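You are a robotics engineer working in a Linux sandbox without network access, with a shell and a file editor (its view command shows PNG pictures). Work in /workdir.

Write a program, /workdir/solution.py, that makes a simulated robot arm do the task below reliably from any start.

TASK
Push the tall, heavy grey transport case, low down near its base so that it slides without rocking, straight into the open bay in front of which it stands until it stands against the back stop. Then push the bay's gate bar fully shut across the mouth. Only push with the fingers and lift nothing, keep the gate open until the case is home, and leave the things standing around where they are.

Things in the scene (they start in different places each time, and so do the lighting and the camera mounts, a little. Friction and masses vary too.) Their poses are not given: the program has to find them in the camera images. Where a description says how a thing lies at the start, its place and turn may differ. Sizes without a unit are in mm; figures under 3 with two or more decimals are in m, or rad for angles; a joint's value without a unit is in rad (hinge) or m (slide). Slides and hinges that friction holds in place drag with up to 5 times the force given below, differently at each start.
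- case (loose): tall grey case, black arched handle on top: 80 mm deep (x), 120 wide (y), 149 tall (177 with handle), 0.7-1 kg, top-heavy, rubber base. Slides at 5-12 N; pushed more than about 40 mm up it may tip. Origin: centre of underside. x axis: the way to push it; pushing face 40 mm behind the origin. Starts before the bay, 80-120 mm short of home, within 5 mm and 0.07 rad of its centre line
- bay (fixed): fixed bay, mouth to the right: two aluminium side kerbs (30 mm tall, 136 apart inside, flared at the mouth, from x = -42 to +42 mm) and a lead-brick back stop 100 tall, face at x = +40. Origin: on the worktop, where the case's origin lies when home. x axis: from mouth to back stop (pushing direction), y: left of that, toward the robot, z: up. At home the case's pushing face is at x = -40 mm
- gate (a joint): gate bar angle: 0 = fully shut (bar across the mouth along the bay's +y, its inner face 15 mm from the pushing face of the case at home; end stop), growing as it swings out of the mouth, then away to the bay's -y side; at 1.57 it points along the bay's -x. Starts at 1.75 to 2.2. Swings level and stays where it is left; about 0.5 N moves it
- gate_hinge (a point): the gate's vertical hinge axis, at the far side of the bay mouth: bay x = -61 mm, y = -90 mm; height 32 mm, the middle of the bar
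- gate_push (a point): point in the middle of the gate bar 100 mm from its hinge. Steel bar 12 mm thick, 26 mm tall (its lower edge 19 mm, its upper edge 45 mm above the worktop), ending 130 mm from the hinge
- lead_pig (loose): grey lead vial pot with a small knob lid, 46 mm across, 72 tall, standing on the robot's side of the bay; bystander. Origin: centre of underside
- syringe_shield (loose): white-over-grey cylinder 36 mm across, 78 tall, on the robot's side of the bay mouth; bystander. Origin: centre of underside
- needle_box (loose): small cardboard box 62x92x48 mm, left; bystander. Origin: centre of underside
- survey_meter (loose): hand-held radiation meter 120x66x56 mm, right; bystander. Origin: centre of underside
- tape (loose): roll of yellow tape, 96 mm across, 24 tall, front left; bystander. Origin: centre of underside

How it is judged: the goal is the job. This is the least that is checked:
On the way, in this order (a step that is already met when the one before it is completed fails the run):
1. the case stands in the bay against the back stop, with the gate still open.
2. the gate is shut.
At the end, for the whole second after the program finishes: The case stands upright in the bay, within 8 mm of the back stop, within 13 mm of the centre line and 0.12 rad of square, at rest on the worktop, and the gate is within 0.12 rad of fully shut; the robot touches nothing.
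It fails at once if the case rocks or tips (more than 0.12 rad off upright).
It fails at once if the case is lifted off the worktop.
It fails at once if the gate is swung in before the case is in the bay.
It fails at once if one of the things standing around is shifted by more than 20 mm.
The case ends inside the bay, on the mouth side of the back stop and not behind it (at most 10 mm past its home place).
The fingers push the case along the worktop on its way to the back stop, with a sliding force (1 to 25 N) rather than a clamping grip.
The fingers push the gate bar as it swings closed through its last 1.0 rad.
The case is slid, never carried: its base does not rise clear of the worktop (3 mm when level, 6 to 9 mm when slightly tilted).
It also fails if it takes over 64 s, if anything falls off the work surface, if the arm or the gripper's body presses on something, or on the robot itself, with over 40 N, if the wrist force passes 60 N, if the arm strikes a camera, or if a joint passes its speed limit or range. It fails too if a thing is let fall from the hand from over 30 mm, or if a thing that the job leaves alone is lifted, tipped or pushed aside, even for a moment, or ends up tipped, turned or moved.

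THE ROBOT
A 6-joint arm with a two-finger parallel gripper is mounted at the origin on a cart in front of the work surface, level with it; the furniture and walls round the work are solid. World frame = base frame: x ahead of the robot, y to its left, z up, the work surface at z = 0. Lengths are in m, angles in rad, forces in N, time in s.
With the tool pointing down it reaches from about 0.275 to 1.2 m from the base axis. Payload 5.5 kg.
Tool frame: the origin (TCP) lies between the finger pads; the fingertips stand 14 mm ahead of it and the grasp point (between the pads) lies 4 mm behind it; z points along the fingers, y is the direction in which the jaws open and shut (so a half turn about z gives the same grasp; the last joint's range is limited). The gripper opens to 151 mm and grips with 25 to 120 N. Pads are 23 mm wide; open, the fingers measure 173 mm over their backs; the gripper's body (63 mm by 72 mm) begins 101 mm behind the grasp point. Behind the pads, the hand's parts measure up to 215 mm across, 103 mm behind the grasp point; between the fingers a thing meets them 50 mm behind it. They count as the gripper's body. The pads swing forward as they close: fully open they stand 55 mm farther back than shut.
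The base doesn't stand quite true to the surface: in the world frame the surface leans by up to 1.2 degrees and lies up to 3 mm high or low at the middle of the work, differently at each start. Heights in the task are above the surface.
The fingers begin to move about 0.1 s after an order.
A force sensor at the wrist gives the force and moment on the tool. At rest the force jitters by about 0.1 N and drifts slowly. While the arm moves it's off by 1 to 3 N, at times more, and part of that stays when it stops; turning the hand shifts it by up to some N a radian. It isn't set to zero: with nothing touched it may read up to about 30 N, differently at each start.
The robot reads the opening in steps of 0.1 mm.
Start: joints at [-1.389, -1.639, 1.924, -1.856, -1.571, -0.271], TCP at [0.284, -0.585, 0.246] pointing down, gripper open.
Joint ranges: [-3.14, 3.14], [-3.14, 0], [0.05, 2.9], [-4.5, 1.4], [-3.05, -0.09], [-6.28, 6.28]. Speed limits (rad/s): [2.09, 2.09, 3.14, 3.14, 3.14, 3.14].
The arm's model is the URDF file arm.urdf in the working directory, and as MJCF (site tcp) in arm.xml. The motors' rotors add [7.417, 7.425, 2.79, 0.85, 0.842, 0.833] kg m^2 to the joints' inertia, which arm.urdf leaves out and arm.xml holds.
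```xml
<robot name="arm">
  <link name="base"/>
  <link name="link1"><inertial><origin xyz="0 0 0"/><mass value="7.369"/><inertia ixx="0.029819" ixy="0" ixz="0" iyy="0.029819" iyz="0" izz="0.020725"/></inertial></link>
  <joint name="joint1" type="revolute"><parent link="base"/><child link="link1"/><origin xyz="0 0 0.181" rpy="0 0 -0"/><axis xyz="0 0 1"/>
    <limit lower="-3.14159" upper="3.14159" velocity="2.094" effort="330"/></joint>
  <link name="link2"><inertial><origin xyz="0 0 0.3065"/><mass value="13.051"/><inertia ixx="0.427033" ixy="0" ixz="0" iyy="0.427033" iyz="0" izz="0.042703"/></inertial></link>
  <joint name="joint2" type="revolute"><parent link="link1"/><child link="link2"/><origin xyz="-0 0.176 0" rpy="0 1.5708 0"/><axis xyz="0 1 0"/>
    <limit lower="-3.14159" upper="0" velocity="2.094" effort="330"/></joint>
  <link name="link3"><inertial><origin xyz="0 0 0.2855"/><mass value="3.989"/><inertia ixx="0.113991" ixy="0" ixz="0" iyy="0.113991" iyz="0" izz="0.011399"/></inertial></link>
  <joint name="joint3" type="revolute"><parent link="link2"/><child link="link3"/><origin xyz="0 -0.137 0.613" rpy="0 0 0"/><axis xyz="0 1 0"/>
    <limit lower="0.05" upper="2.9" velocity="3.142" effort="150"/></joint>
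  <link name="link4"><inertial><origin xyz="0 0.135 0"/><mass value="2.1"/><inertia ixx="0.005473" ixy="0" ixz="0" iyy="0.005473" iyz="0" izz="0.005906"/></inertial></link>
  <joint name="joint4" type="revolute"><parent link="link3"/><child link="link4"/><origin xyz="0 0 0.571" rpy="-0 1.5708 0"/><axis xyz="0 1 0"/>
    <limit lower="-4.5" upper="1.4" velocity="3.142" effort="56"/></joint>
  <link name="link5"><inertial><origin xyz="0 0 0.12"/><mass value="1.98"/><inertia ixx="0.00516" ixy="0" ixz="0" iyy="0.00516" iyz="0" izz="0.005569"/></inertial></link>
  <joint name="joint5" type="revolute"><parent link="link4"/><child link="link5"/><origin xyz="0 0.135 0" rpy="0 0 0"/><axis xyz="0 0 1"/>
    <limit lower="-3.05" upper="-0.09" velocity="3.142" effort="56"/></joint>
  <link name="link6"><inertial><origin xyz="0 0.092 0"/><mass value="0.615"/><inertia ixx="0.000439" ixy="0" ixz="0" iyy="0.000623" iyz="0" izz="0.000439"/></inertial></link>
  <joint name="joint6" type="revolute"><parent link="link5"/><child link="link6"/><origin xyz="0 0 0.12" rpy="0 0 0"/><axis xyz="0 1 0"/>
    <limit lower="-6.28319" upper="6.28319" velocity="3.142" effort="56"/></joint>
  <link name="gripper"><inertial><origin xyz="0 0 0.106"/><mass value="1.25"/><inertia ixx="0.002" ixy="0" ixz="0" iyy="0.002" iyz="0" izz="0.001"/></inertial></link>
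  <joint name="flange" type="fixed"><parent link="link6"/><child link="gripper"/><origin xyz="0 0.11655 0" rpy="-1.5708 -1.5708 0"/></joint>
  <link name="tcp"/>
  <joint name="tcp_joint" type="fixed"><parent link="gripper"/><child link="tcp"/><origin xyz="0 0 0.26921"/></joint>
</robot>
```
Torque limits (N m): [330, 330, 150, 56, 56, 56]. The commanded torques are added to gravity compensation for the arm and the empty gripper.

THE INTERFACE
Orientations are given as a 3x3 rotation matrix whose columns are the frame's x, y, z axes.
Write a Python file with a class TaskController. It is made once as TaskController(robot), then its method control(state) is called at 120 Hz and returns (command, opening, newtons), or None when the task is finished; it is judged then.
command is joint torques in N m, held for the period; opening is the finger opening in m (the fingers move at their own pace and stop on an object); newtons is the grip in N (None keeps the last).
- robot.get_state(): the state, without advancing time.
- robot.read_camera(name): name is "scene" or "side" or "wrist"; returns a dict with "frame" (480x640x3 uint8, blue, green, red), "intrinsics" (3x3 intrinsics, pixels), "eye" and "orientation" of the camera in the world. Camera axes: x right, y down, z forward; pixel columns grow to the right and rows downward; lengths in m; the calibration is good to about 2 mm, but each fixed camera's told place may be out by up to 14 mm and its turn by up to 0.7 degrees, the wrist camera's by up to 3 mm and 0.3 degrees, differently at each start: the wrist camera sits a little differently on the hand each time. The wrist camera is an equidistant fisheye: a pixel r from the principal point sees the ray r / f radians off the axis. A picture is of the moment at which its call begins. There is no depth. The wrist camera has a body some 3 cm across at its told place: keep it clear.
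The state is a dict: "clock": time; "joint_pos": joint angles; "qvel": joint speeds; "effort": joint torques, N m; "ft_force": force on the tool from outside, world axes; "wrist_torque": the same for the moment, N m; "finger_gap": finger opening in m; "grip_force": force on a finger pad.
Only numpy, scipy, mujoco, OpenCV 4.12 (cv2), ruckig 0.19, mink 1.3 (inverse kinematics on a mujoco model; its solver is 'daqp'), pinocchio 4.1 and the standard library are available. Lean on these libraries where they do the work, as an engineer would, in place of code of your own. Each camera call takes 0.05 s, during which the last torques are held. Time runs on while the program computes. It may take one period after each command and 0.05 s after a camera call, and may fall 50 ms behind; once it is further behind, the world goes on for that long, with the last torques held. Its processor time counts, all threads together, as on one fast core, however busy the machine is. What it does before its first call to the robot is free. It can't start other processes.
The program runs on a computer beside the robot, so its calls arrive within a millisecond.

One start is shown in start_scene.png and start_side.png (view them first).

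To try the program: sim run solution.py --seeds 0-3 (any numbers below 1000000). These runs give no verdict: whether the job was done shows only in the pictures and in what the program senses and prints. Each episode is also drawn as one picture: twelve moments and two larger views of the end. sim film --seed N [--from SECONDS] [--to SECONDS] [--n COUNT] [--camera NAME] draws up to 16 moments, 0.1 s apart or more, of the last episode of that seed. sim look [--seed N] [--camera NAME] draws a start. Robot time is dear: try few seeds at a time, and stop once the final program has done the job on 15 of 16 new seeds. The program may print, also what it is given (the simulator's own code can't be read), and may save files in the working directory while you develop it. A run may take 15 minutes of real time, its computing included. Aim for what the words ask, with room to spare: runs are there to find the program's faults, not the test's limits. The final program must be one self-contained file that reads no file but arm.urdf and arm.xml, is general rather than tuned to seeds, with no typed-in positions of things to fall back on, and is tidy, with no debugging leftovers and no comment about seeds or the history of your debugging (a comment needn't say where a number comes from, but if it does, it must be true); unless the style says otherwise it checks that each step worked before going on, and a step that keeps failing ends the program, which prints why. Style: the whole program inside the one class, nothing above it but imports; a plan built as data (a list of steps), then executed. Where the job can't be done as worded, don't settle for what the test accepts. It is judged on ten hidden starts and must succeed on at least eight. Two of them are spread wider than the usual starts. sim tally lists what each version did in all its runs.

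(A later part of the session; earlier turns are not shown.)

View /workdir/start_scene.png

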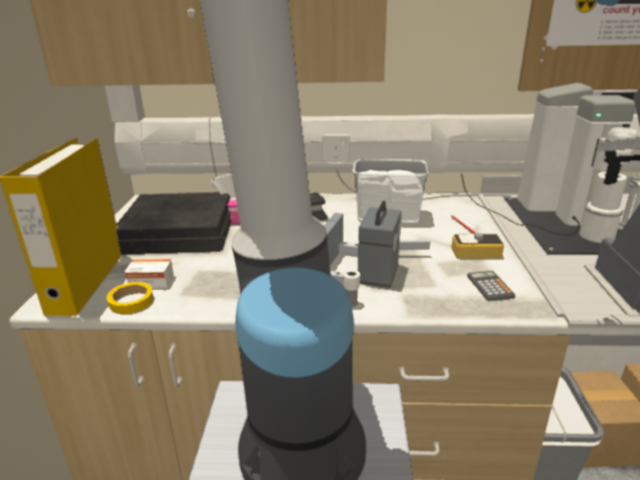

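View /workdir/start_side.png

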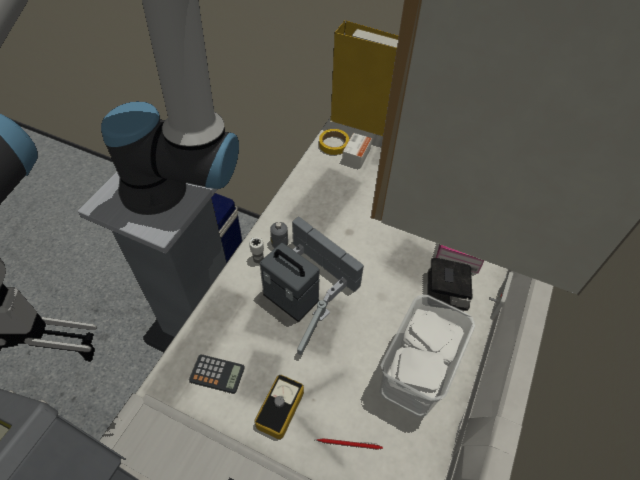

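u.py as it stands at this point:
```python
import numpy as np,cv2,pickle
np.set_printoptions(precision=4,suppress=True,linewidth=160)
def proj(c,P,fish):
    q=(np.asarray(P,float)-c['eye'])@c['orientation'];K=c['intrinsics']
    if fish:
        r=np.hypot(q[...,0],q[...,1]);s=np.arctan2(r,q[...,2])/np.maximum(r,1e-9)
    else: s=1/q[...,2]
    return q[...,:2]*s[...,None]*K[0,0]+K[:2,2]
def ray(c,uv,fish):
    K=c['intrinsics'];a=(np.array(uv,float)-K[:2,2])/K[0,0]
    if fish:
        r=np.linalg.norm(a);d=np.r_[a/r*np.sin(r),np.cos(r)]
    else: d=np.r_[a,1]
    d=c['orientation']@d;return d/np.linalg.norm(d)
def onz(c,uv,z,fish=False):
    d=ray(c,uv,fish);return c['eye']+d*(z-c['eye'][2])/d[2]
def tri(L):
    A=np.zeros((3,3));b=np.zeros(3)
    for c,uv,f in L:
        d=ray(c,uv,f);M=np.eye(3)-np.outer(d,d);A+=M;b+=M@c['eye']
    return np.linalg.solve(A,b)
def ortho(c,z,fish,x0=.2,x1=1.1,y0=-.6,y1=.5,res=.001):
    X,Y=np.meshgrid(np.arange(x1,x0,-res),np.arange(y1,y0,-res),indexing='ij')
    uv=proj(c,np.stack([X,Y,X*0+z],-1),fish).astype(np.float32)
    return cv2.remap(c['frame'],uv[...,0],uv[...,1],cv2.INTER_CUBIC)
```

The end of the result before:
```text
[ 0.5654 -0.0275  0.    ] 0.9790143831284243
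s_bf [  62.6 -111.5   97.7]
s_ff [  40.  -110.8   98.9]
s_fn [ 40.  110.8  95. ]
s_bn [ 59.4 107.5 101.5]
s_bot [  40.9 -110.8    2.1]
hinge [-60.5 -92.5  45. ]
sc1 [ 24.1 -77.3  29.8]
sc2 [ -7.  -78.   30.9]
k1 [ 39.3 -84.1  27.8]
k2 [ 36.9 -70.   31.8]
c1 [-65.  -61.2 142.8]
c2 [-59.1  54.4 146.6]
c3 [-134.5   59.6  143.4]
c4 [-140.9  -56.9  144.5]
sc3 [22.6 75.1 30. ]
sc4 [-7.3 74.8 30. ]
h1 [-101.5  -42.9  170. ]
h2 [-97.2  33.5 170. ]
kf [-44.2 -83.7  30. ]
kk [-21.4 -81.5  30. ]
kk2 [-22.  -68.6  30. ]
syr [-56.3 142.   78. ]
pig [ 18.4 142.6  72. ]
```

```bash
cd /workdir; cat > solution.py <<'E'
import itertools

import cv2
import mink
import mujoco
import numpy as np
import ruckig
from scipy.optimize import least_squares
from scipy.spatial.transform import Rotation, Slerp


class TaskController:
    """Slides the transport case into its bay, then pushes the gate shut.

    The side camera finds the bay roughly; a wire-frame model of bay, case and
    gate is then fitted to the edges in wrist-camera pictures. Both pushes end on
    force and are confirmed in a new picture. Actions are generators that yield
    once per control period. Lengths are in m, angles in rad, forces in N.
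    """

    DT = 1 / 120
    BANDWIDTH = 28.0
    ATTEMPTS = 3
    TIME_LIMIT = 62.0

    # Entries of the scene estimate: the bay in the world, case and gate in the bay.
    BAY_POS, BAY_TILT, BAY_YAW = slice(0, 3), slice(3, 5), 5
    CASE_X, CASE_Y, CASE_YAW, GATE = 6, 7, 8, 9

    # The model: boxes (part, low corner, high corner), each in its part's frame.
    CASE_BOX = ("case", (-0.040, -0.060, 0.0), (0.040, 0.060, 0.149))
    STOP_BOX = ("bay", (0.040, -0.110, 0.0), (0.064, 0.110, 0.100))
    HANDLE_BOX = ("case", (-0.006, -0.042, 0.165), (0.006, 0.042, 0.177))
    BOXES = (
        CASE_BOX,
        STOP_BOX,
        ("bay", (-0.022, 0.068, 0.0), (0.040, 0.082, 0.030)),
        ("bay", (-0.022, -0.082, 0.0), (0.040, -0.068, 0.030)),
        ("gate", (-0.006, 0.012, 0.019), (0.006, 0.130, 0.045)),
    )
    HINGE = np.array([-0.061, -0.090, 0.0])
    CASE_FACE = -0.040
    CASE_START = (-0.135, -0.065)
    BAR_HALF_THICKNESS = 0.006

    # The hand and the room it has.
    TIP_AHEAD = 0.014
    TIP_HALF_WIDTH = 0.0115
    TIP_TO_WRIST = 0.400
    WRIST_X_MAX = 0.62  # keeps the wrist in front of the wall cupboard
    FINGERS_ROW = 330  # the hand fills the wrist picture below this row
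    WIDE_OPEN = 0.151
    TRAVEL_HEIGHT = 0.215

    # Viewpoints: fingertip place in the bay frame, and the hand's backward lean.
    MOUTH_VIEW = ((-0.07, -0.04, 0.215), 0.25)
    TOP_VIEW = ((0.03, 0.03, 0.215), -0.15)

    # Pushing the case: two fingers, apart so that they hold it square.
    CASE_OPENING = 0.060
    CASE_TIP_RETRACTION = 0.006  # pads swing back this far at that opening
    CASE_LEAN = 0.50
    CASE_TIP_HEIGHT = 0.016
    CASE_STALL_MARGIN = 6.0
    CASE_FORCE_MAX = 21.0

    # Pushing the gate: fingers shut.
    GATE_LEAN = 0.35
    GATE_TIP_HEIGHT = 0.028
    GATE_RADIUS = 0.100
    GATE_STALL = 7.0

    BUMP_FORCE = 15.0
    EDGE_CONTRAST = 0.06  # log-brightness slope per pixel of a clear edge

    def __init__(self, robot):
        self.robot = robot
        self.model = mujoco.MjModel.from_xml_path("arm.xml")
        self.data = mujoco.MjData(self.model)
        self.ik = mink.Configuration(self.model)
        self.ik_task = mink.FrameTask("tcp", "site", 1.0, 0.3)
        self.ik_limits = [mink.ConfigurationLimit(self.model)]
        self.edge_points, self.edge_dirs, self.edge_parts = self._sample_edges()

        self.scene = np.zeros(10)
        self.support = {}
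        self.views = []
        self.stalled = False
        self.opening = self.WIDE_OPEN

        self.state = robot.get_state()
        self.force = np.array(self.state["ft_force"])
        self.q = np.array(self.state["joint_pos"])
        self.qd, self.qdd, self.integral = np.zeros((3, 6))
        self.ik.update(self.q)
        tcp = self.ik.get_transform_frame_to_world("tcp", "site")
        self.hand = Rotation.from_matrix(tcp.rotation().as_matrix())
        self.tip = tcp.translation() + self.hand.apply([0, 0, self.TIP_AHEAD])

        self.execution = self._execute(self._build_plan())

    # ------------------------------------------------------------------ plan

    def _build_plan(self):
        """Each step is its actions, then a check that names what is wrong, if anything."""
        return [
            dict(name="find the bay",
                 actions=[(self._locate_roughly,)],
                 check=self._check_found),
            dict(name="measure bay, case and gate",
                 actions=[(self._rise,),
                          (self._look, self.MOUTH_VIEW, self.TOP_VIEW),
                          (self._measure_scene,)],
                 check=self._check_measured),
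            dict(name="push the case home",
                 actions=[(self._reach_behind_case,),
                          (self._push_case,),
                          (self._withdraw,),
                          (self._look, self.MOUTH_VIEW),
                          (self._measure_again,)],
                 check=self._check_case_home),
            dict(name="push the gate shut",
                 actions=[(self._reach_behind_gate,),
                          (self._push_gate,),
                          (self._withdraw,),
                          (self._look, self.MOUTH_VIEW),
                          (self._measure_again,)],
                 check=self._check_gate_shut),
        ]

    def _execute(self, plan):
        for step in plan:
            for attempt in range(1, self.ATTEMPTS + 1):
                try:
                    for action, *arguments in step["actions"]:
                        yield from action(*arguments)
                    fault = step["check"]()
                except RuntimeError as error:
                    fault = str(error)
                    yield from self._withdraw()
                if not fault:
                    break
                print(f"{step['name']}, attempt {attempt}: {fault}")
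            else:
                print(f"Giving up: could not {step['name']}: {fault}")
                return
            print(f"{self.state['clock']:.1f} s: done: {step['name']}")
        print(f"Finished: case {-1000 * self.scene[self.CASE_X]:.1f} mm from the stop, "
              f"gate at {self.scene[self.GATE]:.3f} rad")

    def control(self, state):
        self.state = state
        self.force += 0.3 * (state["ft_force"] - self.force)
        if state["clock"] > self.TIME_LIMIT:
            print("Giving up: out of time")
            return None
        try:
            next(self.execution)
        except StopIteration:
            return None
        return self._torques(), self.opening, 40.0

    # ---------------------------------------------------------------- checks

    def _check_found(self):
        if self.support["outline"] < 0.3:
            return "nothing like the case and the back stop is in view"
        return None

    def _check_seen(self):
        for part in ("bay", "case", "gate"):
            if self.support[part] < 0.4:
                return f"the {part} is not recognised in the wrist pictures"
        return None

    def _check_measured(self):
        if abs(self.scene[self.CASE_Y]) > 0.02 or abs(self.scene[self.CASE_YAW]) > 0.2:
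            return "the case does not stand in line with the bay"
        if self.scene[self.GATE] < 1.5:
            return "the gate is not open"
        return self._check_seen()

    def _check_case_home(self):
        if not self.stalled:
            return "the back stop was not felt"
        return self._check_seen() or self._check_case_place()

    def _check_case_place(self):
        x, y, yaw = self.scene[[self.CASE_X, self.CASE_Y, self.CASE_YAW]]
        if abs(x) > 0.005 or abs(y) > 0.011 or abs(yaw) > 0.08:
            return f"the case is off its home by ({x:.3f}, {y:.3f}) m and {yaw:.2f} rad"
        return None

    def _check_gate_shut(self):
        if not self.stalled:
            return "the gate's end stop was not felt"
        if self.scene[self.GATE] > 0.06:
            return f"the gate is still {self.scene[self.GATE]:.2f} rad open"
        return self._check_seen() or self._check_case_place()

    # --------------------------------------------------------------- actions

    def _rise(self):
        """Go up to travel height and open the fingers out of the camera's way."""
        height = self.scene[2] + self.TRAVEL_HEIGHT
        if self.tip[2] < height - 0.02:
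            yield from self._move(np.r_[self.tip[:2], height], self.hand)
        self.opening = self.WIDE_OPEN

    def _withdraw(self):
        """Back off from whatever was pushed, then rise."""
        bay, _ = self._frames(self.scene)["bay"]
        yield from self._follow(self._line(self.tip + bay @ [-0.012, 0, 0], self.hand), 0.1)
        yield from self._rise()

    def _look(self, *viewpoints):
        self.views = []
        for place, lean in viewpoints:
            yield from self._move(*self._hand_pose(place, lean))
            yield from self._await_fingers()
            yield from self._wait(0.15)
            self.views.append(self._picture("wrist"))
            yield from self._wait(0.1)

    def _descend(self, place, lean, opening):
        """Travel to above a place in the bay frame and go straight down to it."""
        self.opening = opening
        yield from self._move(*self._hand_pose((*place[:2], self.TRAVEL_HEIGHT), lean))
        yield from self._await_fingers()
        yield from self._move(*self._hand_pose(place, lean), speed=0.15, force_limit=8.0)
        yield from self._wait(0.2)

    def _case_contact(self, x, y):
        """Fingertip place at which the fingers meet the case when it stands at (x, y)."""
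        sin, cos = np.sin(self.CASE_LEAN), np.cos(self.CASE_LEAN)
        return np.array([
            x + self.CASE_FACE - self.TIP_HALF_WIDTH * cos + self.CASE_TIP_RETRACTION * sin,
            y,
            self.CASE_TIP_HEIGHT - self.CASE_TIP_RETRACTION * cos])

    def _reach_behind_case(self):
        place = self._case_contact(self.scene[self.CASE_X] - 0.025, self.scene[self.CASE_Y])
        yield from self._descend(place, self.CASE_LEAN, self.CASE_OPENING)

    def _push_case(self):
        """Slide the case nearly home, then creep on until the force rises above friction."""
        bay, origin = self._frames(self.scene)["bay"]
        start_x, start_y = self.scene[[self.CASE_X, self.CASE_Y]]
        tare = self.force.copy()
        sliding = []

        def resistance():
            return (tare - self.force) @ bay[:, 0]

        def jammed():
            if resistance() > 2.0:
                sliding.append(resistance())
            return resistance() > self.CASE_FORCE_MAX

        def push_to(x, y, speed, stop):
            pose = self._hand_pose(self._case_contact(x, y), self.CASE_LEAN)
            return self._follow(self._line(*pose), speed, stop)

        near_x = max(start_x - 0.010, -0.010)
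        self.stalled = yield from push_to(min(start_x + 0.005, near_x), start_y, 0.025, jammed)
        if not self.stalled:
            self.stalled = yield from push_to(near_x, 0.0, 0.04, jammed)
        if not self.stalled:
            limit = self.CASE_FORCE_MAX
            if sliding:
                limit = min(limit, np.percentile(sliding, 75) + self.CASE_STALL_MARGIN)
            self.stalled = yield from push_to(0.015, 0.0, 0.008, lambda: resistance() > limit)
        reached = (self.tip - origin) @ bay
        self.scene[self.CASE_X] = np.clip(reached[0] - self._case_contact(0, 0)[0], start_x, 0)
        self.scene[[self.CASE_Y, self.CASE_YAW]] = reached[1], 0.0

    def _gate_contact(self, angle, gap=0.0):
        """Fingertip place that leaves a gap to the bar's outer face at this gate angle."""
        offset = self.BAR_HALF_THICKNESS + self.TIP_HALF_WIDTH + gap
        return self.HINGE + self._turn(angle) @ [-offset, self.GATE_RADIUS, self.GATE_TIP_HEIGHT]

    def _reach_behind_gate(self):
        place = self._gate_contact(self.scene[self.GATE] + 0.35)
        yield from self._descend(place, self.GATE_LEAN, 0.0)

    def _push_gate(self):
        """Swing the bar round its hinge, then creep on until its end stop is felt."""
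        first, last = self.scene[self.GATE] + 0.35, 0.10
        tare = self.force.copy()

        def arc(s):
            return self._hand_pose(self._gate_contact(first + s * (last - first)), self.GATE_LEAN)

        def resisted(limit):
            return lambda: np.linalg.norm(self.force - tare) > limit

        self.stalled = yield from self._follow(
            (arc, self.GATE_RADIUS * abs(first - last)), 0.06, resisted(self.BUMP_FORCE))
        if not self.stalled:
            beyond = self._hand_pose(self._gate_contact(0.0, gap=-0.012), self.GATE_LEAN)
            self.stalled = yield from self._follow(
                self._line(*beyond), 0.008, resisted(self.GATE_STALL))

    # ---------------------------------------------------------------- motion

    def _hand_pose(self, place, lean):
        """World fingertip point and hand orientation for a place in the bay frame.

        The hand leans back from the bay with its camera trailing, and toward the
        robot as far as the cupboard demands.
        """
        bay, origin = self._frames(self.scene)["bay"]
        tip = origin + bay @ place
        hand = Rotation.from_matrix(bay) * Rotation.from_euler("y", np.pi - lean)
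        x, _, z = -self.TIP_TO_WRIST * hand.apply([0, 0, 1])
        allowed = np.arcsin(np.clip((self.WRIST_X_MAX - tip[0]) / np.hypot(x, z), -0.7, 1))
        return tip, Rotation.from_euler("y", min(0.0, allowed - np.arctan2(x, z))) * hand

    def _line(self, tip, hand):
        """A straight path from the present pose: (pose as a function of 0..1, length)."""
        start = self.tip
        turn = Slerp([0, 1], Rotation.concatenate([self.hand, hand]))
        length = max(np.linalg.norm(tip - start), 0.3 * (hand * self.hand.inv()).magnitude())
        return lambda s: (start + s * (tip - start), turn(s)), length

    def _move(self, tip, hand, speed=0.3, force_limit=BUMP_FORCE):
        """A move through free space, which fails if the hand meets anything."""
        tare = self.force.copy()
        if (yield from self._follow(self._line(tip, hand), speed,
                                    lambda: np.linalg.norm(self.force - tare) > force_limit)):
            raise RuntimeError("the hand met something on its way")

    def _follow(self, path, speed, stop=lambda: False):
        """Run along a path; returns whether stop() ended the motion early."""
        pose_at, length = path
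        if length < 1e-4:
            return False
        profile = ruckig.Ruckig(1, self.DT)
        request, result = ruckig.InputParameter(1), ruckig.OutputParameter(1)
        request.target_position = [length]
        request.max_velocity, request.max_acceleration, request.max_jerk = [speed], [0.7], [5.0]
        stopped, moving = False, True
        while moving:
            if not stopped and stop():
                stopped = True
                request.control_interface = ruckig.ControlInterface.Velocity
                request.max_acceleration, request.max_jerk = [2.0], [60.0]
            moving = profile.update(request, result) == ruckig.Result.Working
            result.pass_to_input(request)
            self._track(*pose_at(np.clip(result.new_position[0] / length, 0, 1)))
            yield
        self.qd, self.qdd = np.zeros((2, 6))
        return stopped

    def _track(self, tip, hand):
        """Advance the joint reference by one period to this fingertip pose."""
        self.tip, self.hand = tip, hand
        self.ik_task.set_target(mink.SE3.from_rotation_and_translation(
            mink.SO3.from_matrix(hand.as_matrix()), tip - hand.apply([0, 0, self.TIP_AHEAD])))
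        for _ in range(2):
            step = mink.solve_ik(self.ik, [self.ik_task], 1.0, "daqp", 1e-9, limits=self.ik_limits)
            self.ik.integrate_inplace(step, 1.0)
        qd = (self.ik.q - self.q) / self.DT
        self.q, self.qd, self.qdd = self.ik.q, qd, (qd - self.qd) / self.DT

    def _torques(self):
        """Computed-torque PID on the joint reference, less gravity, which the robot adds."""
        error = self.q - self.state["joint_pos"]
        stiffness, damping = self.BANDWIDTH ** 2, 1.7 * self.BANDWIDTH
        self.integral = np.clip(self.integral + 4 * stiffness * error * self.DT, -3, 3)
        data = self.data
        data.qpos[:], data.qvel[:] = self.state["joint_pos"], 0
        mujoco.mj_forward(self.model, data)
        gravity = data.qfrc_bias.copy()
        data.qvel[:] = self.qd
        data.qacc[:] = (self.qdd + stiffness * error + self.integral
                        + damping * (self.qd - self.state["qvel"]))
        mujoco.mj_inverse(self.model, data)
        return data.qfrc_inverse - gravity

    def _wait(self, seconds):
        for _ in range(round(seconds / self.DT)):
            yield

    def _await_fingers(self):
        deadline = self.state["clock"] + 3.0
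        while abs(self.state["finger_gap"] - self.opening) > 0.003:
            if self.state["clock"] > deadline:
                raise RuntimeError("the fingers did not reach their opening")
            yield

    # ----------------------------------------------------------- scene model

    @staticmethod
    def _turn(angle):
        cos, sin = np.cos(angle), np.sin(angle)
        return np.array([[cos, -sin, 0], [sin, cos, 0], [0, 0, 1]])

    def _frames(self, scene):
        """World (rotation, origin) of each part."""
        tilt = Rotation.from_rotvec([*scene[self.BAY_TILT], 0]).as_matrix()
        bay, origin = tilt @ self._turn(scene[self.BAY_YAW]), scene[self.BAY_POS]
        return {
            "bay": (bay, origin),
            "case": (bay @ self._turn(scene[self.CASE_YAW]),
                     origin + bay @ [scene[self.CASE_X], scene[self.CASE_Y], 0]),
            "gate": (bay @ self._turn(scene[self.GATE]), origin + bay @ self.HINGE),
        }

    def _sample_edges(self, spacing=0.006):
        """Points along all box edges, with the edge's direction and its part's name."""
        points, directions, parts = [], [], []
        for (part, low, high), axis in itertools.product(self.BOXES, range(3)):
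            choices = list(zip(low, high))
            count = int((high[axis] - low[axis]) / spacing)
            choices[axis] = np.linspace(low[axis], high[axis], count + 2)[1:-1]
            for point in itertools.product(*choices):
                points.append(point)
                directions.append(np.eye(3)[axis])
                parts.append(part)
        return np.array(points), np.array(directions), np.array(parts)

    def _place(self, scene, chosen, shift=0.0):
        """World places of the chosen edge points, shifted along their edges."""
        points = self.edge_points[chosen] + shift * self.edge_dirs[chosen]
        parts = self.edge_parts[chosen]
        for part, (rotation, origin) in self._frames(scene).items():
            mine = parts == part
            points[mine] = points[mine] @ rotation.T + origin
        return points

    def _visible_edges(self, scene, view, chosen):
        """Those chosen edge points that the view shows: (indices, pixels, edge normals)."""
        points = self._place(scene, chosen)
        pixels = self._project(view, points)
        seen = np.all((pixels > 4) & (pixels < np.array(view["log"].shape[::-1]) - 5), axis=1)
        frames = self._frames(scene)
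        for part, low, high in (*self.BOXES, self.HANDLE_BOX):
            rotation, origin = frames[part]
            eye, rays = (view["eye"] - origin) @ rotation, (points - view["eye"]) @ rotation
            bounds = np.array([low, high]) + [[0.0005], [-0.0005]]
            hits = (bounds[:, None] - eye) / (rays + 1e-12)
            enter, leave = hits.min(axis=0).max(axis=1), hits.max(axis=0).min(axis=1)
            seen &= (enter > leave) | (enter > 1)
        chosen, pixels = chosen[seen], pixels[seen]
        along = self._project(view, self._place(scene, chosen, shift=0.001)) - pixels
        normals = along[:, ::-1] * [-1, 1] / (np.linalg.norm(along, axis=1, keepdims=True) + 1e-9)
        return chosen, pixels, normals

    # ---------------------------------------------------------------- vision

    def _picture(self, camera):
        """A camera's view, with its log brightness and the gradient of that."""
        view = dict(self.robot.read_camera(camera), fisheye=camera == "wrist")
        grey = cv2.cvtColor(view["frame"], cv2.COLOR_BGR2GRAY).astype(np.float32)
        if view["fisheye"]:
            grey = grey[:self.FINGERS_ROW]
        view["log"] = np.log(cv2.GaussianBlur(grey, (0, 0), 0.7) + 15)
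        view["gradient"] = self._gradient(view["log"])
        return view

    @staticmethod
    def _gradient(image):
        return np.dstack([cv2.Sobel(image, -1, 1, 0), cv2.Sobel(image, -1, 0, 1)]) / 8

    @staticmethod
    def _project(view, points):
        local = (points - view["eye"]) @ view["orientation"]
        lateral, depth = local[..., :2], local[..., 2:]
        if view["fisheye"]:
            radius = np.linalg.norm(lateral, axis=-1, keepdims=True) + 1e-12
            plane = lateral * np.arctan2(radius, depth) / radius
        else:
            plane = lateral / np.maximum(depth, 1e-3)
        return plane * np.diag(view["intrinsics"])[:2] + view["intrinsics"][:2, 2]

    @staticmethod
    def _sample(image, pixels):
        return cv2.remap(image, pixels.astype(np.float32), None, cv2.INTER_LINEAR,
                         borderMode=cv2.BORDER_REPLICATE)

    def _edge_strength(self, across, along):
        """How much a gradient is an edge of the expected direction; 1 is a clear one."""
        return np.maximum(np.abs(across) - np.abs(along), 0) / self.EDGE_CONTRAST

    def _edge_profiles(self, view, pixels, normals, offsets):
        """Edge strength at each offset along each point's normal."""
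        gradient = self._sample(view["gradient"], pixels[:, None] + offsets[:, None] * normals[:, None])
        return self._edge_strength(np.einsum("pok,pk->po", gradient, normals),
                                   np.einsum("pok,pk->po", gradient, normals[:, ::-1] * [-1, 1]))

    def _outline_scores(self, views, grid, box, cell):
        """For each grid point as the part's origin, how well the box's top outline shows."""
        _, low, high = box
        strength = np.zeros((2, *grid.shape[:2]), np.float32)
        for view in views:
            plan_view = self._sample(view["log"], self._project(view, grid + [0, 0, high[2]]))
            dx, dy = np.moveaxis(self._gradient(plan_view), -1, 0)
            strength += np.minimum([self._edge_strength(dx, dy), self._edge_strength(dy, dx)], 1)
        half = int(np.abs([low, high])[:, :2].max() / cell) + 2
        (x0, y0), (x1, y1) = np.round(np.array([low, high])[:, :2] / cell).astype(int) + half
        sides = np.zeros((2, 2 * half + 1, 2 * half + 1), np.float32)
        sides[0, y0:y1 + 1, [x0, x1]] = 1
        sides[1, [y0, y1], x0:x1 + 1] = 1
        total = sum(cv2.filter2D(s, -1, k, borderType=cv2.BORDER_CONSTANT)
                    for s, k in zip(strength, sides))
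        return total / (sides.sum() * len(views))

    def _search(self, views, centre, reach, yaws, cell):
        """Exhaustive search for the back stop with the case standing before it."""
        steps = np.arange(-reach, reach, cell)
        local = np.dstack([*np.meshgrid(steps, steps), np.zeros((len(steps),) * 2)])
        nearest, farthest = (round(-x / cell) for x in self.CASE_START[::-1])
        aside = round(0.008 / cell)
        slack = np.zeros((2 * aside + 1, 2 * farthest + 1), np.uint8)
        slack[:, :farthest - nearest + 1] = 1
        best = -1.0
        for yaw in yaws:
            grid = centre + local @ self._turn(yaw).T
            case = 0.7 * self._outline_scores(views, grid, self.CASE_BOX, cell)
            yield
            case += 0.3 * self._outline_scores(views, grid, self.HANDLE_BOX, cell)
            yield
            stop = self._outline_scores(views, grid, self.STOP_BOX, cell)
            score = np.sqrt(np.maximum(stop * cv2.dilate(case, slack), 0))
            row, column = np.unravel_index(score.argmax(), score.shape)
            if score[row, column] > best:
                best = score[row, column]
                rows = slice(max(row - aside, 0), row + aside + 1)
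                columns = slice(max(column - farthest, 0), column - nearest + 1)
                spot = local[rows, columns].reshape(-1, 3)[case[rows, columns].argmax()]
                self.scene[:] = 0
                self.scene[self.BAY_POS], self.scene[self.BAY_YAW] = grid[row, column], yaw
                self.scene[[self.CASE_X, self.CASE_Y]] = (spot - local[row, column])[:2]
            yield
        self.support["outline"] = best

    def _locate_roughly(self):
        """Search the worktop before the robot for a bay whose mouth opens to the right."""
        yield from self._wait(0.1)
        view = self._picture("side")
        yield from self._search([view], np.array([0.6, 0.0, 0.0]), 0.42,
                                np.pi / 2 + np.arange(-1.1, 0.8, 0.05), 0.004)

    def _scan_gate(self):
        """Set the gate angle to the one at which the bar's edges show best."""
        bar = np.flatnonzero(self.edge_parts == "gate")
        angles, scores = np.arange(-0.04, 2.6, 0.02), []
        for angle in angles:
            self.scene[self.GATE] = angle
            strengths = []
            for view in self.views:
                chosen, pixels, normals = self._visible_edges(self.scene, view, bar)
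                if len(chosen):
                    strengths.extend(self._edge_profiles(view, pixels, normals, np.zeros(1))[:, 0])
            scores.append(np.minimum(strengths, 1).sum() / (len(strengths) + 20))
            yield
        self.scene[self.GATE] = angles[np.argmax(scores)]

    def _match_edges(self, view, chosen, reach):
        """Pair visible model points with picture edges: (indices, edge pixels, normals, found)."""
        chosen, pixels, normals = self._visible_edges(self.scene, view, chosen)
        if not len(chosen):
            raise RuntimeError("the bay is out of the wrist camera's view")
        offsets = np.arange(-reach - 0.25, reach + 0.5, 0.25)
        profile = self._edge_profiles(view, pixels, normals, offsets)
        inner, offsets = profile[:, 1:-1], offsets[1:-1]
        peaks = (inner >= profile[:, :-2]) & (inner >= profile[:, 2:]) & (inner > 0.2)
        merit = peaks * np.minimum(inner, 1.5) * np.exp(-(offsets / reach) ** 2)
        targets = pixels + offsets[merit.argmax(axis=1), None] * normals
        return chosen, targets, normals, peaks.any(axis=1)

    def _refine(self, free, parts, reaches):
        """Fit the free scene entries to the parts' edges, in ever narrower search bands."""
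        candidates = np.flatnonzero(np.isin(self.edge_parts, parts))

        def residuals(values, matches):
            scene = self.scene.copy()
            scene[free] = values
            misses = [((self._project(view, self._place(scene, chosen)) - targets) * normals)
                      .sum(axis=1)[found] for view, (chosen, targets, normals, found) in matches]
            return np.concatenate([*misses, 100 * scene[self.BAY_TILT], values - self.scene[free]])

        for reach in reaches:
            matches = [(view, self._match_edges(view, candidates, reach)) for view in self.views]
            yield
            self.scene[free] = least_squares(residuals, self.scene[free], args=(matches,),
                                             loss="cauchy", f_scale=reach / 3, x_scale="jac",
                                             max_nfev=4).x
            yield from self._wait(0.05)
        matches = [self._match_edges(view, candidates, 1.5) for view in self.views]
        names = np.concatenate([self.edge_parts[match[0]] for match in matches])
        found = np.concatenate([match[3] for match in matches])
        for part in parts:
            self.support[part] = found[names == part].sum() / max((names == part).sum(), 20)

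    def _measure_scene(self):
        everything = np.arange(len(self.scene))
        yield from self._search(self.views, self.scene[self.BAY_POS] * [1, 1, 0], 0.24,
                                self.scene[self.BAY_YAW] + np.arange(-0.15, 0.16, 0.03), 0.003)
        yield from self._refine(everything[:self.GATE], ["bay", "case"], (6, 5, 4, 3))
        yield from self._scan_gate()
        yield from self._refine(everything, ["bay", "case", "gate"], (3, 2, 2))

    def _measure_again(self):
        """Update case and gate; the bay is fixed and stays as measured."""
        case = [self.CASE_X, self.CASE_Y, self.CASE_YAW]
        yield from self._refine(case, ["case"], (8, 5, 3))
        yield from self._scan_gate()
        yield from self._refine([*case, self.GATE], ["bay", "case", "gate"], (3, 2))
E
cat > off.py <<'E'
from u import *
import glob,time,sys
from solution import TaskController as T
class Rb:
    def get_state(s): return dict(joint_pos=np.array([-1.389,-1.639,1.924,-1.856,-1.571,-.271]),ft_force=np.zeros(3),clock=0)
    def read_camera(s,n): return s.c
def run(g):
    mx=0;t0=t=time.process_time();n=0
    for _ in g:
        t1=time.process_time();mx=max(mx,t1-t);t=t1;n+=1
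    return 'n%d tot%.2f max%.3f'%(n,t-t0,mx)
def draw(c,v,k=3,scene=None):
    im=cv2.resize(v['frame'],None,fx=k,fy=k,interpolation=cv2.INTER_CUBIC)
    ch,px,n=c._visible_edges(c.scene if scene is None else scene,v,np.arange(len(c.edge_points)))
    for p in px: cv2.circle(im,tuple(((p+.5)*k-.5).round().astype(int)),1,(0,0,255),-1)
    return im
if __name__=='__main__':
  for k,f in enumerate(sorted(glob.glob('d/p1_*'))):
    V=pickle.load(open(f,'rb'))['views'];r=Rb();c=T(r);r.c=V[0]
    print(run(c._locate_roughly()),c.scene,c.support)
    for i in (2,3): r.c=V[i];c.views.append(c._picture('wrist'))
    print(run(c._measure_scene()),c.scene,c.support)
    cv2.imwrite(f'm{k}.png',np.hstack([draw(c,v)[:1110,3*x:3*x+990] for v,x in zip(c.views,(130,220))]))
E
python off.py
```

```text
n126 tot0.83 max0.019 [ 0.5786 -0.0242  0.      0.      0.      0.9708 -0.1    -0.008   0.      0.    ] {'outline': np.float32(0.8168204)}
n214 tot0.58 max0.014 [ 0.567  -0.028  -0.0021  0.0247 -0.0062  0.9916 -0.0967  0.003  -0.0579  1.7957] {'outline': np.float32(0.7415694), 'bay': np.float64(0.890625), 'case': np.float64(0.806949806949807), 'gate': np.float64(0.8642857142857143)}
n126 tot0.83 max0.017 [ 0.5496  0.004   0.      0.      0.      1.1708 -0.08   -0.008   0.      0.    ] {'outline': np.float32(0.80912584)}
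n214 tot0.49 max0.016 [ 0.5395  0.0192  0.0001  0.0156  0.0191  1.23   -0.083  -0.0041  0.0088  1.9616] {'outline': np.float32(0.5341439), 'bay': np.float64(0.8793774319066148), 'case': np.float64(0.878419452887538), 'gate': np.float64(0.9791666666666666)}
```

View /workdir/m0.png

View /workdir/m1.png

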